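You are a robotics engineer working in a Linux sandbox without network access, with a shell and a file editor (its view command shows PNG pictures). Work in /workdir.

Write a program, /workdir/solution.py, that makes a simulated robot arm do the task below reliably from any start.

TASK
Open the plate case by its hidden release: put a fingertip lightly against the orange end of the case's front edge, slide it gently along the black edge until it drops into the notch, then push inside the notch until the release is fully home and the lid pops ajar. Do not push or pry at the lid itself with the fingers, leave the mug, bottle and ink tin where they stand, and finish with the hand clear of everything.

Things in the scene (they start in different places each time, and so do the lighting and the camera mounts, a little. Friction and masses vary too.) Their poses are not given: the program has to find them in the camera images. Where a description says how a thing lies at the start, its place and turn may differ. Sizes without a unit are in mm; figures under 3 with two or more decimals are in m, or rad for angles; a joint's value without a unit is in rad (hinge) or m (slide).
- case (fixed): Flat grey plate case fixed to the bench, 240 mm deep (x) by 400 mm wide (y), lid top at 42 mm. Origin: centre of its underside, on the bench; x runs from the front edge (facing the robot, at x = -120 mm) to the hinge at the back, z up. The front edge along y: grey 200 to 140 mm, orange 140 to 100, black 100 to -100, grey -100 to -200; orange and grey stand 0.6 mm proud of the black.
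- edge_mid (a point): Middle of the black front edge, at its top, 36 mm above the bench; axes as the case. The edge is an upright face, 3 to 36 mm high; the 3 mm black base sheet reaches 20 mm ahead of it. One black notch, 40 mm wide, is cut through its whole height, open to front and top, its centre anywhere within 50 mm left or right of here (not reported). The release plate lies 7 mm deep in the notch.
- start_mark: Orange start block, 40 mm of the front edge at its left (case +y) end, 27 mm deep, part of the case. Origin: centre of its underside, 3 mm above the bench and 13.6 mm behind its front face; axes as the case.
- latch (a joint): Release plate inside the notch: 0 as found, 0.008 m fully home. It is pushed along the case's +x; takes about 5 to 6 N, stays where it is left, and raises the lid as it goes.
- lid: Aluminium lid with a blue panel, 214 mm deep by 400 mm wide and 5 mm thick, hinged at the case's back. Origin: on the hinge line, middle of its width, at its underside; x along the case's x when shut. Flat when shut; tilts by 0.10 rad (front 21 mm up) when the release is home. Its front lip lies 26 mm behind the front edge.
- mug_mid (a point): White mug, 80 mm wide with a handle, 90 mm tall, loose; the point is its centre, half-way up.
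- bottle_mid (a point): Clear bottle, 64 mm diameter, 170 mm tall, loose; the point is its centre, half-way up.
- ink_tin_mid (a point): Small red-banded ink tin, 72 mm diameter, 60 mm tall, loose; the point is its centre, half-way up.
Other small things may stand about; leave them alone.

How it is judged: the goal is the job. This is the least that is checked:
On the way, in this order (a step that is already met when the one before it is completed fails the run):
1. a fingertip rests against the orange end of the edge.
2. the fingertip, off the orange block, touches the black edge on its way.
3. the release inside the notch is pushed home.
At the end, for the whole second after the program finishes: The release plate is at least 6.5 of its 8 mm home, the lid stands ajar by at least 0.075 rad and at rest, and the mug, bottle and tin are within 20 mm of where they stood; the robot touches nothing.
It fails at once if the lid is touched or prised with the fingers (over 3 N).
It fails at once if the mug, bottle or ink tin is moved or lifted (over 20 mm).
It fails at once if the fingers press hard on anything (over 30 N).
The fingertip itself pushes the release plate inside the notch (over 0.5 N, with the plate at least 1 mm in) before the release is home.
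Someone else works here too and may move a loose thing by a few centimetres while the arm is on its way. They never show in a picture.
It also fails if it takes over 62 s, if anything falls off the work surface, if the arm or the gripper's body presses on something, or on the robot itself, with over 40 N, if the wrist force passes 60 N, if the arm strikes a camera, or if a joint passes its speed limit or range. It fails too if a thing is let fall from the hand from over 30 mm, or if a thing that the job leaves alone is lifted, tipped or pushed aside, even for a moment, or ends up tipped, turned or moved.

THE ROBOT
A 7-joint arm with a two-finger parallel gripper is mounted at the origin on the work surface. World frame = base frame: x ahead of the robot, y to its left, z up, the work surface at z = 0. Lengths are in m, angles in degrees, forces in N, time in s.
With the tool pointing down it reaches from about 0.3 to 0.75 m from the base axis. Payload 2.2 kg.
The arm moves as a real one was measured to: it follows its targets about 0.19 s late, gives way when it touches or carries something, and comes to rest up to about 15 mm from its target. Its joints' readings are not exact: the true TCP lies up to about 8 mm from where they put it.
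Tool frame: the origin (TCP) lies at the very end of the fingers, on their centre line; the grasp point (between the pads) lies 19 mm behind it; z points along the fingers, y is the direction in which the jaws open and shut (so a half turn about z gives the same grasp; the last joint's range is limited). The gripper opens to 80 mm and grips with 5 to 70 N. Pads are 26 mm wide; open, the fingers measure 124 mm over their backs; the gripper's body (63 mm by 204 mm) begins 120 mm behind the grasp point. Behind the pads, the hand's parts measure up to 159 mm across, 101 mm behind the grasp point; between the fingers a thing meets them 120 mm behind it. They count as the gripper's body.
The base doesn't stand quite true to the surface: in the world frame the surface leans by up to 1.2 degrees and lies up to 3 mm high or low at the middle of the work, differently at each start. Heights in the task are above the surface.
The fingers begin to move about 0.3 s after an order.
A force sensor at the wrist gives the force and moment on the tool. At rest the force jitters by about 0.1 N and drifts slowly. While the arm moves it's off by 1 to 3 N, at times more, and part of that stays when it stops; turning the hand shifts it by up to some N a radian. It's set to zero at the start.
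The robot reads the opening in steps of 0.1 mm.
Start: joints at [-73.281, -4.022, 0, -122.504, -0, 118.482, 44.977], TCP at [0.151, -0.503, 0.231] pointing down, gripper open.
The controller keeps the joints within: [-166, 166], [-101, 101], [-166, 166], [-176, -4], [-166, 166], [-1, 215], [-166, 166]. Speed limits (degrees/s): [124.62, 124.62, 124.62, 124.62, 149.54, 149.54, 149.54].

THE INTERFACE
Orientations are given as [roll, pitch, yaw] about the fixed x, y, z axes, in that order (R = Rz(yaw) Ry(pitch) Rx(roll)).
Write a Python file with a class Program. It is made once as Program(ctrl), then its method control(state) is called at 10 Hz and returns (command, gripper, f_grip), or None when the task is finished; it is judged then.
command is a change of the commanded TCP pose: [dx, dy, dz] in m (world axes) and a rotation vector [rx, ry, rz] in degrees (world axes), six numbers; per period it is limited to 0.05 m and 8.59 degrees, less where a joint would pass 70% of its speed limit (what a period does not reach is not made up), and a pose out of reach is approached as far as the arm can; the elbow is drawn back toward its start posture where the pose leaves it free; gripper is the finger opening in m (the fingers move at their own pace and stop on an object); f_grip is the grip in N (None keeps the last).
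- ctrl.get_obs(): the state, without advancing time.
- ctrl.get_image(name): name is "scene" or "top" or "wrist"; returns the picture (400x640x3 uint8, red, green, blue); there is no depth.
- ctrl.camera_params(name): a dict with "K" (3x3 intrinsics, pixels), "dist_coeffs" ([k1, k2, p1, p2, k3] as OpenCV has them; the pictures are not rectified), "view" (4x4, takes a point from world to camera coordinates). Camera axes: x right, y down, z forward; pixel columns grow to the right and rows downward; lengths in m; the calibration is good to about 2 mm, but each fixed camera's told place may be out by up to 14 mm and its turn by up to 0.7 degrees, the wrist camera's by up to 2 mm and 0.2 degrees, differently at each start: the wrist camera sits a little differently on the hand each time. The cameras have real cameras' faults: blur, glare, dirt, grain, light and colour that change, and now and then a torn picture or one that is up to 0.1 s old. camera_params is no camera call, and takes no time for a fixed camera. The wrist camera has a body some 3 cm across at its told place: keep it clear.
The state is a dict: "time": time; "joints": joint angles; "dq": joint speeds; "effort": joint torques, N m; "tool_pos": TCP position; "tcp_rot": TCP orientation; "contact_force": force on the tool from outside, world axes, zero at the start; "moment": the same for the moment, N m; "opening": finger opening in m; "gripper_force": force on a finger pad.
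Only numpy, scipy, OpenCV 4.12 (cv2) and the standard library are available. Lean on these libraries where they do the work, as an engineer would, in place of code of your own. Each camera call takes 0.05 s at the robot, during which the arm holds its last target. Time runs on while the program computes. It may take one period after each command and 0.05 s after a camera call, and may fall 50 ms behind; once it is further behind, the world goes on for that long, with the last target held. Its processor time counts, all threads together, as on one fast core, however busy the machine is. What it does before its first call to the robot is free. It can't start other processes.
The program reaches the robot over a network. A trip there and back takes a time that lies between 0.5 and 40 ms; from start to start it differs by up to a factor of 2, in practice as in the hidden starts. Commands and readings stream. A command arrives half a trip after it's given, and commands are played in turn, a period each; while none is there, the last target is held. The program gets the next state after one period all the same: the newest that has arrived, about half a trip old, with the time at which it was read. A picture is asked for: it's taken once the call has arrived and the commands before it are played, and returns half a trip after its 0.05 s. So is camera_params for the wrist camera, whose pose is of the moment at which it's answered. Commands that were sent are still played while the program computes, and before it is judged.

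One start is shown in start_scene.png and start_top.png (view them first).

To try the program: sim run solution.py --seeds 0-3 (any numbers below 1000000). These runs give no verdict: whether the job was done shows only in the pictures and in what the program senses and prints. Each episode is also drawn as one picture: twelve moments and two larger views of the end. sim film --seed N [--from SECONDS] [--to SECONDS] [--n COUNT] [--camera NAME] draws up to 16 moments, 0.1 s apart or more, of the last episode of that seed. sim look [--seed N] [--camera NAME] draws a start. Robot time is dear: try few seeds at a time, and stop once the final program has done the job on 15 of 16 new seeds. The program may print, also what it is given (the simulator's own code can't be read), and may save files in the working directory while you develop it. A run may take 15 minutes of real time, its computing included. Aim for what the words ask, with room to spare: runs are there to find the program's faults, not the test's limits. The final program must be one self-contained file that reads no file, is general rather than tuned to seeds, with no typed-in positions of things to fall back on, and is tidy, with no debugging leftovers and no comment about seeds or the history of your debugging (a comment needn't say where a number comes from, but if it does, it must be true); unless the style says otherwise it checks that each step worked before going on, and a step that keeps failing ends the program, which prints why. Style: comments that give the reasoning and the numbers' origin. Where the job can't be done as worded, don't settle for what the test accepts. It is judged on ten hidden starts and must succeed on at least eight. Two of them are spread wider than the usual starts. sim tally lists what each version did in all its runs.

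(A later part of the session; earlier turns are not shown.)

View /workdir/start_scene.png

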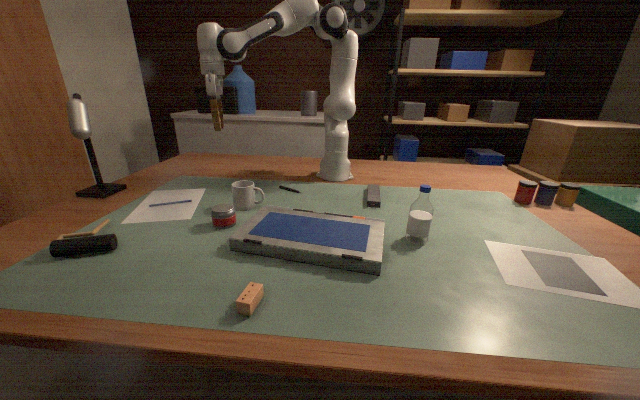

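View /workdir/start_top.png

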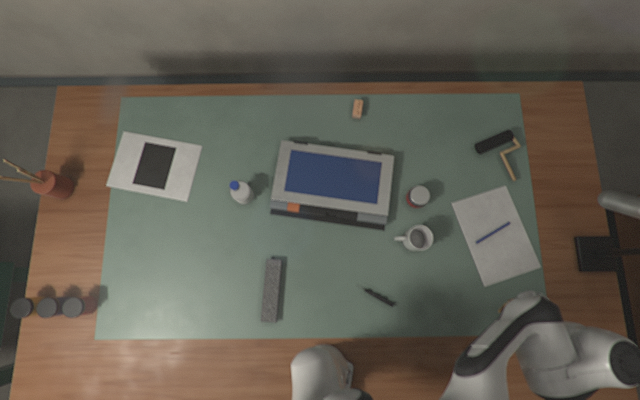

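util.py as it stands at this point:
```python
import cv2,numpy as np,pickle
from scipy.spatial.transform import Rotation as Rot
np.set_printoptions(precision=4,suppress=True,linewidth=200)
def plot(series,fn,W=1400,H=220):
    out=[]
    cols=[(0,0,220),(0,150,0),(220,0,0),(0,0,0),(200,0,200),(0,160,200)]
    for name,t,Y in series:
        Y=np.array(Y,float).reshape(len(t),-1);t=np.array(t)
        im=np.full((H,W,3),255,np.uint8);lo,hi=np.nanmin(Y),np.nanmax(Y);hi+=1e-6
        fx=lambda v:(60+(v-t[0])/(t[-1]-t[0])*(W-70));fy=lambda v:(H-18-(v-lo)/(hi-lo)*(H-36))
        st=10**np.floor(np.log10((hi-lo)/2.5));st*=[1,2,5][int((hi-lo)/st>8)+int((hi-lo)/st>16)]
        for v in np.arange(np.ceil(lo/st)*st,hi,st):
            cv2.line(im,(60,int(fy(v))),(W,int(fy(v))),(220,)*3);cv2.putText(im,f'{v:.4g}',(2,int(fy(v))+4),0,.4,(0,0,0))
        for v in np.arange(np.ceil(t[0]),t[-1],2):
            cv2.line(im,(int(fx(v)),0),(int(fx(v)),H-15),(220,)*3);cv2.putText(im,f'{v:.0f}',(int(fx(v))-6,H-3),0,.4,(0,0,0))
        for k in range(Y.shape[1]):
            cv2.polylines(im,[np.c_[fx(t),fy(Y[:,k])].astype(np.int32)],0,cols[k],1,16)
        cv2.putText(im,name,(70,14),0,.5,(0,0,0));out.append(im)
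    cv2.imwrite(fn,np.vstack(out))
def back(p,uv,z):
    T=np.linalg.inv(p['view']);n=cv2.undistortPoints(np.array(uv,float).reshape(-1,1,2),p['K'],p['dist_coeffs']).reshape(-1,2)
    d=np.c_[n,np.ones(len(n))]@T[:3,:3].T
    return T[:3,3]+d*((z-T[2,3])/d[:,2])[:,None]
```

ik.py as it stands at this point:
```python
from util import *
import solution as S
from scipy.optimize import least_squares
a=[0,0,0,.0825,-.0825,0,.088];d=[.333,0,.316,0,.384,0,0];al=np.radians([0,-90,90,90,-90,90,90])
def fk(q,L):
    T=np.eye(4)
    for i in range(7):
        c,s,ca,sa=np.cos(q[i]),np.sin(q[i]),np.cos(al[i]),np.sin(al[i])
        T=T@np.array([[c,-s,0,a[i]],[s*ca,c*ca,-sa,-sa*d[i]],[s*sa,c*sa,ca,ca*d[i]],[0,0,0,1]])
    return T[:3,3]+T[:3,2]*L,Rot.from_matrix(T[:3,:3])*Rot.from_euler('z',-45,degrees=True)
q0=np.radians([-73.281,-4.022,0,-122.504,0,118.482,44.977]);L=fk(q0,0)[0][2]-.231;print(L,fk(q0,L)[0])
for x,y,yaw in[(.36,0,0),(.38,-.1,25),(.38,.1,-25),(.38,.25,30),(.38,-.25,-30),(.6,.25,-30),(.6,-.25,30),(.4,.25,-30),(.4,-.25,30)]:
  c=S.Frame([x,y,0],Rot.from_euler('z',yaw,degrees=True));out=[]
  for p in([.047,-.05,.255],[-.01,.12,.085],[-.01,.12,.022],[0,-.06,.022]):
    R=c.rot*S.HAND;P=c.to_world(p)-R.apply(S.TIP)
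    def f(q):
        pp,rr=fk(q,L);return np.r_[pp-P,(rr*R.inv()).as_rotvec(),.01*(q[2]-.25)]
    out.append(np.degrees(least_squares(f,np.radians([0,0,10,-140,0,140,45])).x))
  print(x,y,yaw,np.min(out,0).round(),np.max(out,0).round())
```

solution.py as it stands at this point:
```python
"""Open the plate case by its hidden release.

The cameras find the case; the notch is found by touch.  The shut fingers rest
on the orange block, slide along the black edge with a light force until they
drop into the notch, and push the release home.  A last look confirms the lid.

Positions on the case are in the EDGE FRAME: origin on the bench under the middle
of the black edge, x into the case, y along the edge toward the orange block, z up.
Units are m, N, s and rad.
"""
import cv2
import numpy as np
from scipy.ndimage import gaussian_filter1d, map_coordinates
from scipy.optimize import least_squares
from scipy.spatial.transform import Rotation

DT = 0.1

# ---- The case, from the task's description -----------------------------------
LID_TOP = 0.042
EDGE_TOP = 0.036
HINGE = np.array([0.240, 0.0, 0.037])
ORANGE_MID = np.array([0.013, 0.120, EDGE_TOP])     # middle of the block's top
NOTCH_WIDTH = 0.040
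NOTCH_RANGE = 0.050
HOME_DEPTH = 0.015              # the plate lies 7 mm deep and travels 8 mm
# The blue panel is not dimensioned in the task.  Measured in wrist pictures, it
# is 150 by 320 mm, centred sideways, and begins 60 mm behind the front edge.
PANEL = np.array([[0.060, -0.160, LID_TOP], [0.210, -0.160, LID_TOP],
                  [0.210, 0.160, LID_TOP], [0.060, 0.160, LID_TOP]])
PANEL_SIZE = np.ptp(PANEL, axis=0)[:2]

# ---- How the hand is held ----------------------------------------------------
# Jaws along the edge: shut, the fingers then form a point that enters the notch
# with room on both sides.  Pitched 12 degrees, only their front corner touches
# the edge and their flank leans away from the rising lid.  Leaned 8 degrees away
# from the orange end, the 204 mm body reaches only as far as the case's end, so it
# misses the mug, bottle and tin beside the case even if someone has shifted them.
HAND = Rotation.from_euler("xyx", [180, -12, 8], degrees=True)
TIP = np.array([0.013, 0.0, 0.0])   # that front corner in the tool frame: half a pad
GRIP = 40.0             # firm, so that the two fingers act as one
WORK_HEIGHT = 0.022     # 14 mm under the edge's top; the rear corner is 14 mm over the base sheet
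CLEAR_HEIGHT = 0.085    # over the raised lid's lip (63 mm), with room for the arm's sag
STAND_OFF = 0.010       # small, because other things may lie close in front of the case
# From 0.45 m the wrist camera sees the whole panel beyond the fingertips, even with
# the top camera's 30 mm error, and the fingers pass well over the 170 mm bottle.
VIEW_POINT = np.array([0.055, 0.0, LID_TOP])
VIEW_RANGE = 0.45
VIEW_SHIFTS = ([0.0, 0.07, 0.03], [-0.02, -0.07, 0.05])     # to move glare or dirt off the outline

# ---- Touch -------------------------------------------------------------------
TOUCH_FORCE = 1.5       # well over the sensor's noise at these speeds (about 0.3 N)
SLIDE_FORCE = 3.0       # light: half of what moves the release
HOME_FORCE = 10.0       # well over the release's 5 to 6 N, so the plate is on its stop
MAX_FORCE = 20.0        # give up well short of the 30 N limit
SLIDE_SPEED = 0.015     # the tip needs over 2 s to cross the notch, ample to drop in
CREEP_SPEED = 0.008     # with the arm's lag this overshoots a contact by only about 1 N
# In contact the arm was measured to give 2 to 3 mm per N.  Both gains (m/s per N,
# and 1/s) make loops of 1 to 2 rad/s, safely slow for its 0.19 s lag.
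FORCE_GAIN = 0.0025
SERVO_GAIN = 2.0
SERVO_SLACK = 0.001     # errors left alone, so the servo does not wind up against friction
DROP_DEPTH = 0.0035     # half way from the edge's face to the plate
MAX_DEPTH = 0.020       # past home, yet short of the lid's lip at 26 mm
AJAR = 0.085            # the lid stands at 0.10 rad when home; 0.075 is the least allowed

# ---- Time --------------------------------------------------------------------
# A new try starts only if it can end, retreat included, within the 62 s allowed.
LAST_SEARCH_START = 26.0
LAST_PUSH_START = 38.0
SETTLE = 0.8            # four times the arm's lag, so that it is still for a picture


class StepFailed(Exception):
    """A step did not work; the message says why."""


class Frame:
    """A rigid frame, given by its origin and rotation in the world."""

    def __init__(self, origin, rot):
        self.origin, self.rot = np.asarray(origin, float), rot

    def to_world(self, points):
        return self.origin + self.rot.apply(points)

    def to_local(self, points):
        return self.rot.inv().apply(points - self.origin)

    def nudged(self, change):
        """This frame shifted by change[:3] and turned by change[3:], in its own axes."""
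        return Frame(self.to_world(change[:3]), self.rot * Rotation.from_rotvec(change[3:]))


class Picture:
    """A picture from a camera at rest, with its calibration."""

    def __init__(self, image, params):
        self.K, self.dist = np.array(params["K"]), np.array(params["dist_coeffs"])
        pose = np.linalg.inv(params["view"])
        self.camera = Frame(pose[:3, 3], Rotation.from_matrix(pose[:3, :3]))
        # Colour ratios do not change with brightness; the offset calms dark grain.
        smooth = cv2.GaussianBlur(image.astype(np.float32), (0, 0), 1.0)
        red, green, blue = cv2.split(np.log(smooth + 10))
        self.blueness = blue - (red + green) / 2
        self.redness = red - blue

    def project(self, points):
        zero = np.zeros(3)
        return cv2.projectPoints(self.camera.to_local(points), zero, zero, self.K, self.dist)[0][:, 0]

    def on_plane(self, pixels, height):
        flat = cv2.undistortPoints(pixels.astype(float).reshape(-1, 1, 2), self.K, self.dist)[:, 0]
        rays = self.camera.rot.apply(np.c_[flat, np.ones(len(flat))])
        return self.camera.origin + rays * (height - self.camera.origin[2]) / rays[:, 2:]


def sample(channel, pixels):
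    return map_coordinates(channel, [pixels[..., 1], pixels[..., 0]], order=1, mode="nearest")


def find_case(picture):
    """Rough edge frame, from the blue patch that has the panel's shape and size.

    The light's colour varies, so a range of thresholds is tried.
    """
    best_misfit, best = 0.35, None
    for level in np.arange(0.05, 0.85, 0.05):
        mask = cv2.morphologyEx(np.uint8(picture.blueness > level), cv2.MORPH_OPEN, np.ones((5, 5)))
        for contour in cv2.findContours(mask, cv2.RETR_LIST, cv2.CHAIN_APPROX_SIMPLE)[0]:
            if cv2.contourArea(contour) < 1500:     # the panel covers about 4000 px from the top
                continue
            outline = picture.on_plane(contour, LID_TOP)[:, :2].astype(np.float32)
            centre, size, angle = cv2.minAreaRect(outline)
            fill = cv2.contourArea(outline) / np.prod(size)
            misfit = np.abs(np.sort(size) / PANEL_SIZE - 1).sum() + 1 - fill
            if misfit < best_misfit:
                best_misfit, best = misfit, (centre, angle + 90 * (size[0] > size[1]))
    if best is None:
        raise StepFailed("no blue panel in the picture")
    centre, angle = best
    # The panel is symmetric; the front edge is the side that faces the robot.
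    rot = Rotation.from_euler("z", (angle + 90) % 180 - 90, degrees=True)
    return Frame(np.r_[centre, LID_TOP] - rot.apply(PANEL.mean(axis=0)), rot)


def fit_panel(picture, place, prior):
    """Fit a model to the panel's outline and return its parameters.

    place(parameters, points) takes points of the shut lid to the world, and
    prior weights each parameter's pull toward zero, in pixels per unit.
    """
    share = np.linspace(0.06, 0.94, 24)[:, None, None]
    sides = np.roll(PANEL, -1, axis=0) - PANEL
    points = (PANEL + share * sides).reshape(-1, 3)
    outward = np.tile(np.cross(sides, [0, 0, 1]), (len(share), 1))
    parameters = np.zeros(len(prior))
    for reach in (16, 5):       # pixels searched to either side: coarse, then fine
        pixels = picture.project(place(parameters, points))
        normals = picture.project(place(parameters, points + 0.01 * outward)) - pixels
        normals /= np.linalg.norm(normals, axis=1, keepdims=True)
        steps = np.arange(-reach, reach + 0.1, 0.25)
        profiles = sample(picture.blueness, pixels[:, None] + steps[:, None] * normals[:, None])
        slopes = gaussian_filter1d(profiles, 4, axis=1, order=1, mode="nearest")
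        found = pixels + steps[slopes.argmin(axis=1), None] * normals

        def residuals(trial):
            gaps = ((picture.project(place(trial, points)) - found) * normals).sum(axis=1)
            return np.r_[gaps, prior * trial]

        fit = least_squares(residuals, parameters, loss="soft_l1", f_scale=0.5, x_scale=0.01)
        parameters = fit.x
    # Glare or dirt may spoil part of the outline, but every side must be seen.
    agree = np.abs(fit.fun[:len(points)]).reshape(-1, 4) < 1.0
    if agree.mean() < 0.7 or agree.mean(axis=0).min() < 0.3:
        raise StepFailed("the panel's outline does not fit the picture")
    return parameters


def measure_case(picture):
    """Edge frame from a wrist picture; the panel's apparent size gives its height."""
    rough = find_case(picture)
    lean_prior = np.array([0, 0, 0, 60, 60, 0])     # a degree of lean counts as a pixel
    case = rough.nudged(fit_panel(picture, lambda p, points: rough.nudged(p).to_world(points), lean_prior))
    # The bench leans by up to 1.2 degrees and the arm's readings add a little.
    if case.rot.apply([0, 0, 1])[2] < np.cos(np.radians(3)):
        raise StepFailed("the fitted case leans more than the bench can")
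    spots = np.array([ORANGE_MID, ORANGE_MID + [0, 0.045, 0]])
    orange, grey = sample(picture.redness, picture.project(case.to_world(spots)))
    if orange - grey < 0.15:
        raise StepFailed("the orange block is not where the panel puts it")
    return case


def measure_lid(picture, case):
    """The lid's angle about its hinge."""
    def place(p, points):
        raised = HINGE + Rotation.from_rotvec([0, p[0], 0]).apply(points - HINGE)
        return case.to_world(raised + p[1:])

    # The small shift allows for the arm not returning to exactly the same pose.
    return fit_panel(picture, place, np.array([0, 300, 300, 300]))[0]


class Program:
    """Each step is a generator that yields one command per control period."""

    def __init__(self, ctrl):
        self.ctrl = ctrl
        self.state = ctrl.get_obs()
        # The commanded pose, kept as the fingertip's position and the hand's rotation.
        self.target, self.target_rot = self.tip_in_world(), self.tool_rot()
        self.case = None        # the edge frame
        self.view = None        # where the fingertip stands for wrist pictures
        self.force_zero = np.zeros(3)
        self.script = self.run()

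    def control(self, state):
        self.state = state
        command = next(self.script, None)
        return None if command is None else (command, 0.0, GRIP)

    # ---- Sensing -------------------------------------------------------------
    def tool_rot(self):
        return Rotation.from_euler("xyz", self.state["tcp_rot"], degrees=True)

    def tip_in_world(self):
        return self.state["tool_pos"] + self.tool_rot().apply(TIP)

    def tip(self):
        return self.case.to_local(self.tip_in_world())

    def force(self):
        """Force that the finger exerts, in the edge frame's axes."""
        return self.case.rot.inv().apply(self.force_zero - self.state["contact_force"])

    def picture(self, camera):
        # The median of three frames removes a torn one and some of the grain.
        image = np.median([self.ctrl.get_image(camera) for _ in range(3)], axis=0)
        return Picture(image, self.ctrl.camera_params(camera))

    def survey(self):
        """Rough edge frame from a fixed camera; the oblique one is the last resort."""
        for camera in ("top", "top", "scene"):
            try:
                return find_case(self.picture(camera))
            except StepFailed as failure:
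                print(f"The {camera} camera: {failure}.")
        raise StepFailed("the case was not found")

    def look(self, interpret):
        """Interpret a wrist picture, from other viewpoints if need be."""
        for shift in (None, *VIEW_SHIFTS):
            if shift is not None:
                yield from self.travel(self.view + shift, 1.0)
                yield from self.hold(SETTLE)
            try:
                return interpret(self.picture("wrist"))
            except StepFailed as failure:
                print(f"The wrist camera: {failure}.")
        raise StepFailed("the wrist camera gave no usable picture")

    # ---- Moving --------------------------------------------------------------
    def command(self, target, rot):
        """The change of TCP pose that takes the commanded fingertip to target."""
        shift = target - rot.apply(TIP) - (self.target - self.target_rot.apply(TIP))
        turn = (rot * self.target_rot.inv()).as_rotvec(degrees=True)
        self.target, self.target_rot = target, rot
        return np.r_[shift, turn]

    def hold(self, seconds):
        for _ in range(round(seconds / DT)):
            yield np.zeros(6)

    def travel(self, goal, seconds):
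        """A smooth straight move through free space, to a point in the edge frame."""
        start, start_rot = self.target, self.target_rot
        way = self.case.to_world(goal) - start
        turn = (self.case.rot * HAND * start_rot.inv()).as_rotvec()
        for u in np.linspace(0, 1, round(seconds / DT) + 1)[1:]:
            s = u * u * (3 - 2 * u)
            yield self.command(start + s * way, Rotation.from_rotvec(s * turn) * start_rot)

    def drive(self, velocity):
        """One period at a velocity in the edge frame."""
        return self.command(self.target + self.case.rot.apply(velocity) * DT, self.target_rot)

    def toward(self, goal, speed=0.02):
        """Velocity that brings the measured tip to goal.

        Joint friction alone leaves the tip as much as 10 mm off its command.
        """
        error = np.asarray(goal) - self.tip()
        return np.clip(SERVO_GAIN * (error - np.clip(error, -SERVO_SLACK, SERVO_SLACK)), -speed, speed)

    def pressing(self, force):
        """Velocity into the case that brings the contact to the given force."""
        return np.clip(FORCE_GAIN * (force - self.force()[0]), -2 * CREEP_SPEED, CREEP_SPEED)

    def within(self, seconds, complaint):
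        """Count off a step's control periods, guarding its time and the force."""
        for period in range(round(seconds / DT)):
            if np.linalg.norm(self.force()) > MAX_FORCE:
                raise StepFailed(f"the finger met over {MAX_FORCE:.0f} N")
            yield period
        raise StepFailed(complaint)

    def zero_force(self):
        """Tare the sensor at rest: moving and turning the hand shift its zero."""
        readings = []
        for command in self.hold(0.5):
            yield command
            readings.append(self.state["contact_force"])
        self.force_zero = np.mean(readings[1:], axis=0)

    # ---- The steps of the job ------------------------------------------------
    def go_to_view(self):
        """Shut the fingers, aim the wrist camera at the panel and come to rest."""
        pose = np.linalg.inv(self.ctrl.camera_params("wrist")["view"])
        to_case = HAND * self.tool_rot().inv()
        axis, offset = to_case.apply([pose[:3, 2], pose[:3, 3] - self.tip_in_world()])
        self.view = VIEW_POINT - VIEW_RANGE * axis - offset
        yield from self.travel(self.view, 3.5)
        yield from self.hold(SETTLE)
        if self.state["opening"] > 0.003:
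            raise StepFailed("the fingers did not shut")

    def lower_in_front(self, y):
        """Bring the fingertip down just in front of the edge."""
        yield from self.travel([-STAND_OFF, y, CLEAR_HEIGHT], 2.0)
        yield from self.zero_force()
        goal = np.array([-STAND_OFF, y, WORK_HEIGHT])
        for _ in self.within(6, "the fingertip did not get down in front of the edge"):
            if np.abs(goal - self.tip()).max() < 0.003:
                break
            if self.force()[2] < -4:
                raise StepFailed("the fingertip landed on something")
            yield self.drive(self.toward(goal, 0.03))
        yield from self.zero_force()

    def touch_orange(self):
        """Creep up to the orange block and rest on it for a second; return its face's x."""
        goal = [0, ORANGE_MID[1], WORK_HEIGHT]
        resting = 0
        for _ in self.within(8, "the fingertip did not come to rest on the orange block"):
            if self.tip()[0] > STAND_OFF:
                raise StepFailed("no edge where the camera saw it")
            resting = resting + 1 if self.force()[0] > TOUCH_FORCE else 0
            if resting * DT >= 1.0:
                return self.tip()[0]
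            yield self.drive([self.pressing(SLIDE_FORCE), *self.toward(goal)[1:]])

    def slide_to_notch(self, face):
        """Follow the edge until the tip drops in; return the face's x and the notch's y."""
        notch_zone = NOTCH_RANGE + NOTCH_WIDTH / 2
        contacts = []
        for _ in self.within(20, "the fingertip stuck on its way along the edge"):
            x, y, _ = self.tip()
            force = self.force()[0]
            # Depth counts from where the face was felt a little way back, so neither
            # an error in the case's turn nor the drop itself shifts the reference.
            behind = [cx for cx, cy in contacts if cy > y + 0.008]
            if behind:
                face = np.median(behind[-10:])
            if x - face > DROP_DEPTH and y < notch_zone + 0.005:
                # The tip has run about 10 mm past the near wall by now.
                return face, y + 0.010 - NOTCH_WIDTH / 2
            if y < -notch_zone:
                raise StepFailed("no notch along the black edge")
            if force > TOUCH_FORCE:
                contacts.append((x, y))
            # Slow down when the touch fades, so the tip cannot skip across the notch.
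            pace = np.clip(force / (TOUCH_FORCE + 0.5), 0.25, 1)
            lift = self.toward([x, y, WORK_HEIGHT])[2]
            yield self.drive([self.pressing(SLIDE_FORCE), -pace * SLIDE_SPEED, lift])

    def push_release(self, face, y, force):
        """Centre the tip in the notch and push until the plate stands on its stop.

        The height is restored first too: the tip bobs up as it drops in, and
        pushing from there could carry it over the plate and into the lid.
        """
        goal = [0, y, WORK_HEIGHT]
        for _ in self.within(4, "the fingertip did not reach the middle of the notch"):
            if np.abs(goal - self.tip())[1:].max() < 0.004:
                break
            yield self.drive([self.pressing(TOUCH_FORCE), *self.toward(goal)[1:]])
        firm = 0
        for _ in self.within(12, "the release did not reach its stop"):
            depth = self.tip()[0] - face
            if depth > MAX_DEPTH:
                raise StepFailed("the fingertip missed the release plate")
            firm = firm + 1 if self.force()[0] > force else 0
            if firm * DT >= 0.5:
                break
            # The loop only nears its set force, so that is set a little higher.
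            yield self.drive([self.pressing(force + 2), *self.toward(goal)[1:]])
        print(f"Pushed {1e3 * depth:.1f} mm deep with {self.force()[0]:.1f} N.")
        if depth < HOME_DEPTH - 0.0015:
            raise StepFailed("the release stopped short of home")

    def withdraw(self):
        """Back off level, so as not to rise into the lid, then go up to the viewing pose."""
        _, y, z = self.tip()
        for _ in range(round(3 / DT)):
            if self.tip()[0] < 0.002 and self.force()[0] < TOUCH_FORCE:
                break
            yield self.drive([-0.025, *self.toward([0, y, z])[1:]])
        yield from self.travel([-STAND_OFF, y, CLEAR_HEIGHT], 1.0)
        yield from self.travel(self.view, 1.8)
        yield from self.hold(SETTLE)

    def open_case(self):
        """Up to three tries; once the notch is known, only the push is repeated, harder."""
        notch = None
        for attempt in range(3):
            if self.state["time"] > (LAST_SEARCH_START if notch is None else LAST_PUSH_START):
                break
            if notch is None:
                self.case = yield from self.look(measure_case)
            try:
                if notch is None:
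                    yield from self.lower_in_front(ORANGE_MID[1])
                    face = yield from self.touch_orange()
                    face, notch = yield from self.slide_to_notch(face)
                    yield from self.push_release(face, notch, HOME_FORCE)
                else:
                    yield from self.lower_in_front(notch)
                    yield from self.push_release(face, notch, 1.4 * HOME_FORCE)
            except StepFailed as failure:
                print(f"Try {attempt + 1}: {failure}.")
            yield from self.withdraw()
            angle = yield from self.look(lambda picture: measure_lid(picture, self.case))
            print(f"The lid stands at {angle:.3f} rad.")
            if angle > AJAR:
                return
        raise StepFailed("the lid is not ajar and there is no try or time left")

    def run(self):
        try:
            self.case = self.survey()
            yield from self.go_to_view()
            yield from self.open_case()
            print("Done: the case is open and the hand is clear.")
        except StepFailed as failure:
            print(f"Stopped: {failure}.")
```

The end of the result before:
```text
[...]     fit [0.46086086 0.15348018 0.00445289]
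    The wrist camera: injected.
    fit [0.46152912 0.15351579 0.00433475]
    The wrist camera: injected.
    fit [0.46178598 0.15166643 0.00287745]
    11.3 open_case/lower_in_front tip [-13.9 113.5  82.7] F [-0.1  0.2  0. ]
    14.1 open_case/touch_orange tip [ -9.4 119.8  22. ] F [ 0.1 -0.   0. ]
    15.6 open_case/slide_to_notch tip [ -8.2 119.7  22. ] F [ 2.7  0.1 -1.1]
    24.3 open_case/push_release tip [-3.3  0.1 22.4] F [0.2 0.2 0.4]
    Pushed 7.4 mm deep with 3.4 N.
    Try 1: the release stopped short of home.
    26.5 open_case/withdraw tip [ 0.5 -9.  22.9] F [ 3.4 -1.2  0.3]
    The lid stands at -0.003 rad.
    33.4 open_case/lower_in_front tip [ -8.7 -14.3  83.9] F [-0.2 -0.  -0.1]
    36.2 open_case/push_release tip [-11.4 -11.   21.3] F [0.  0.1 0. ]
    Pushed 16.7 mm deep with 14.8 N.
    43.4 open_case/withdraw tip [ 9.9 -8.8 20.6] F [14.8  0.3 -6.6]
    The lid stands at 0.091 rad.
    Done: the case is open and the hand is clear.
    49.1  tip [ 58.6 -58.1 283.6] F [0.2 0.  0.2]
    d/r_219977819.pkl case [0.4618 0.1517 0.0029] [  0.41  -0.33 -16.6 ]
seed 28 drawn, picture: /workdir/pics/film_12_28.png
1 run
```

```bash
cd /workdir; cat > err.py <<'E'
exec(open('ik.py').read().split('for x,y,yaw')[0])
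import glob
Lg,sh,o,r=pickle.load(open(glob.glob('d/r_*')[0],'rb'));c=S.Frame(o,Rot.from_rotvec(r))
qv=np.radians([l for l in Lg if l['t']<4.6][-1]['q']);qh=np.radians([l for l in Lg if l['t']<11.3][-1]['q']);qw=np.radians([l for l in Lg if l['t']<15.5][-1]['q'])
rng=np.random.default_rng(0);X=c.to_world([0,.12,.022]);E={0:[],1:[]};A=[]
for i in range(500):
    dq=np.radians(rng.uniform(-.4,.4,7));ce=rng.uniform(-1,1,3)*.0015;cr=np.radians(rng.uniform(-1,1,3)*.15)
    A.append(np.linalg.norm(fk(qw+dq,L)[0]-fk(qw,L)[0]))
    for k,q in enumerate((qv,qh)):
        p,R=fk(q,L);pt,Rt=fk(q+dq,L);cam=np.array([.079,-.022,-.186])
        loc=Rt.inv().apply(X-pt);loc=cam+ce+Rot.from_rotvec(cr).apply(loc-cam)
        E[k].append(c.rot.inv().apply(p+R.apply(loc)+fk(qw+dq,L)[0]-fk(qw,L)[0]-X))
print(np.percentile(A,[50,95]));[print(np.std(E[k],0)*1e3,np.abs(E[k]).max(0)*1e3) for k in E]
E
python3 err.py
```

```text
0.31240010032501875 [ 0.151  -0.5028  0.231 ]
[0.0047 0.0082]
[2.1515 2.404  1.5528] [5.5699 6.9932 5.1197]
[1.0081 1.018  0.9005] [2.833  2.4973 1.9903]
```

```bash
cd /workdir; python3 - <<'E'
s=open('solution.py').read()
def rep(a,b):
    global s
    assert s.count(a)==1,a
    s=s.replace(a,b)
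rep('''def measure_lid(''','''def centre_on_orange(picture, case):
    """The edge frame shifted onto the orange block as seen from close above."""
    cell, half = 0.001, 35
    offsets = cell * np.mgrid[-half:half + 1, -half:half + 1, 0:1].reshape(3, -1).T
    patch = sample(picture.redness, picture.project(case.to_world(ORANGE_MID + offsets)))
    patch = patch.reshape(2 * half + 1, -1)
    # Only the patch under the expected centre counts: the fingers are orange too.
    level = (patch[half, half] + np.median(patch)) / 2
    labels = cv2.connectedComponents(np.uint8(patch > level))[1]
    block = offsets[(labels == labels[half, half]).ravel()]
    if abs(len(block) * cell ** 2 / ORANGE_AREA - 1) > 0.25:
        raise StepFailed("the orange block is not clearly seen")
    return Frame(case.to_world(block.mean(axis=0)), case.rot)


def measure_lid(''')
rep("NOTCH_WIDTH = 0.040\n","ORANGE_AREA = 0.027 * 0.040\nNOTCH_WIDTH = 0.040\n")
rep('''    def lower_in_front(self, y):
        """Bring the fingertip down just in front of the edge."""
        yield from self.travel([-STAND_OFF, y, CLEAR_HEIGHT], 2.0)
        yield from self.zero_force()
''','''    def hover(self, y):
        yield from self.travel([-STAND_OFF, y, CLEAR_HEIGHT], 2.0)
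        yield from self.hold(0.3)
        yield from self.zero_force()

    def take_close_look(self):
        """From afar, errors in the joints' readings misplace the edge by up to 8 mm."""
        try:
            self.case = centre_on_orange(self.picture("wrist"), self.case)
        except StepFailed as failure:
            # The far view is still within the stand-off, and the descent is guarded.
            print(f"Going by the far view: {failure}.")

    def lower_in_front(self, y):
        """Bring the fingertip down from its hover to just in front of the edge."""
''')
rep('''                    yield from self.lower_in_front(ORANGE_MID[1])
''','''                    yield from self.hover(ORANGE_MID[1])
                    self.take_close_look()
                    yield from self.lower_in_front(ORANGE_MID[1])
''')
rep('''                    yield from self.lower_in_front(notch)
''','''                    yield from self.hover(notch)
                    yield from self.lower_in_front(notch)
''')
# the lid is judged against the frame seen from the same viewpoint
rep("self.case = yield from self.look(measure_case)","self.case = far_view = yield from self.look(measure_case)")
rep("            angle = yield from self.look(lambda picture: measure_lid(picture, self.case))",
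"            # Seen from the same place, the far view's errors cancel out of the angle.\n            angle = yield from self.look(lambda picture: measure_lid(picture, far_view))")
open('solution.py','w').write(s)
E
mv d/r_* old; cat solution.py tail.py > dev.py; cat >> dev.py <<'E'
_co=centre_on_orange
def centre_on_orange(p,c):
    n=_co(p,c);print('shift',np.round(1e3*c.to_local(n.origin),1));return n
E
sim run dev.py --seeds 28,20,31 | grep -v zero_force; python3 -c "
from util import *
import glob
cv2.imwrite('m.png',np.hstack([pickle.load(open(f,'rb'))[1][2][1][0][...,::-1] for f in sorted(glob.glob('d/r_*'))]))"
```

View /workdir/m.png

```text
seed 28: ran (34.8 s)
  peaks (forces smoothed over 0.04 s; joint_speed as a share of its limit): {'wrist_N': 12.13, 'joint_speed': 0.25}
  printed:
    shift [-5.6  3.5  0. ]
    7.5 open_case/lower_in_front tip [ -8.  109.6  82.8] F [-0.1  0.2 -0. ]
    10.6 open_case/touch_orange tip [ -8.4 119.9  22. ] F [-0.  -0.1 -0.1]
    12.9 open_case/slide_to_notch tip [ -1.2 119.4  22.3] F [ 2.6  0.8 -1.1]
    22.0 open_case/push_release tip [ 5.4 -5.7 23.1] F [ 0.1 -0.2  0.4]
    Pushed 16.4 mm deep with 11.2 N.
    27.6 open_case/withdraw tip [ 16.6 -16.9  23.7] F [11.2  0.3 -4.5]
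    The lid stands at 0.097 rad.
    Done: the case is open and the hand is clear.
    33.3  tip [ 58.7 -58.4 283.6] F [-0.1  0.1 -0. ]
    d/r_220048906.pkl case [0.4565 0.1584 0.0044] [  0.24  -0.35 -16.58]
seed 20: ran (37.03 s)
  peaks (forces smoothed over 0.04 s; joint_speed as a share of its limit): {'wrist_N': 11.69, 'joint_speed': 0.22}
  printed:
    shift [-1.9  5.7  0. ]
    7.5 open_case/lower_in_front tip [ -9.8 113.1  84.2] F [ 0.1 -0.1  0. ]
    10.5 open_case/touch_orange tip [-11.5 118.4  21.5] F [-0.  0.  0.]
    13.6 open_case/slide_to_notch tip [  0.6 119.8  21.6] F [ 2.9  0.3 -1.2]
    24.4 open_case/push_release tip [  5.3 -34.1  26.2] F [0.  0.1 0.2]
    Pushed 15.8 mm deep with 10.5 N.
    29.8 open_case/withdraw tip [ 17.3 -45.   20.1] F [10.5  1.4 -4.7]
    The lid stands at 0.095 rad.
    Done: the case is open and the hand is clear.
    35.5  tip [ 57.1 -54.7 285.3] F [0.1 0.  0.3]
    d/r_220050875.pkl case [4.668e-01 8.970e-02 2.000e-04] [-0.78 -0.09  0.49]
seed 31: ran (35.91 s)
  peaks (forces smoothed over 0.04 s; joint_speed as a share of its limit): {'wrist_N': 12.03, 'joint_speed': 0.2}
  printed:
    shift [-2.2  6.9 -0. ]
    7.6 open_case/lower_in_front tip [ -8.2 110.5  83.9] F [ 0. -0. -0.]
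    10.7 open_case/touch_orange tip [-12.3 119.2  21.4] F [-0.1  0.   0.1]
    13.8 open_case/slide_to_notch tip [-1.000e-01  1.215e+02  2.150e+01] F [ 2.6 -0.7 -1.5]
    24.2 open_case/push_release tip [  5.4 -33.9  25.2] F [-0.4  0.1 -0.1]
    Pushed 15.9 mm deep with 10.8 N.
    28.6 open_case/withdraw tip [ 16.8 -42.9  21.8] F [10.8  1.2 -5.2]
    The lid stands at 0.103 rad.
    Done: the case is open and the hand is clear.
    34.4  tip [ 57.2 -54.6 286.3] F [-0.2  0.   0.1]
    d/r_220050811.pkl case [ 5.399e-01 -5.050e-02  4.000e-04] [-0.28 -0.91 -1.62]
seed 20 drawn, picture: /workdir/pics/film_15_20.png
seed 28 drawn, picture: /workdir/pics/film_15_28.png
seed 31 drawn, picture: /workdir/pics/film_15_31.png
3 run
```

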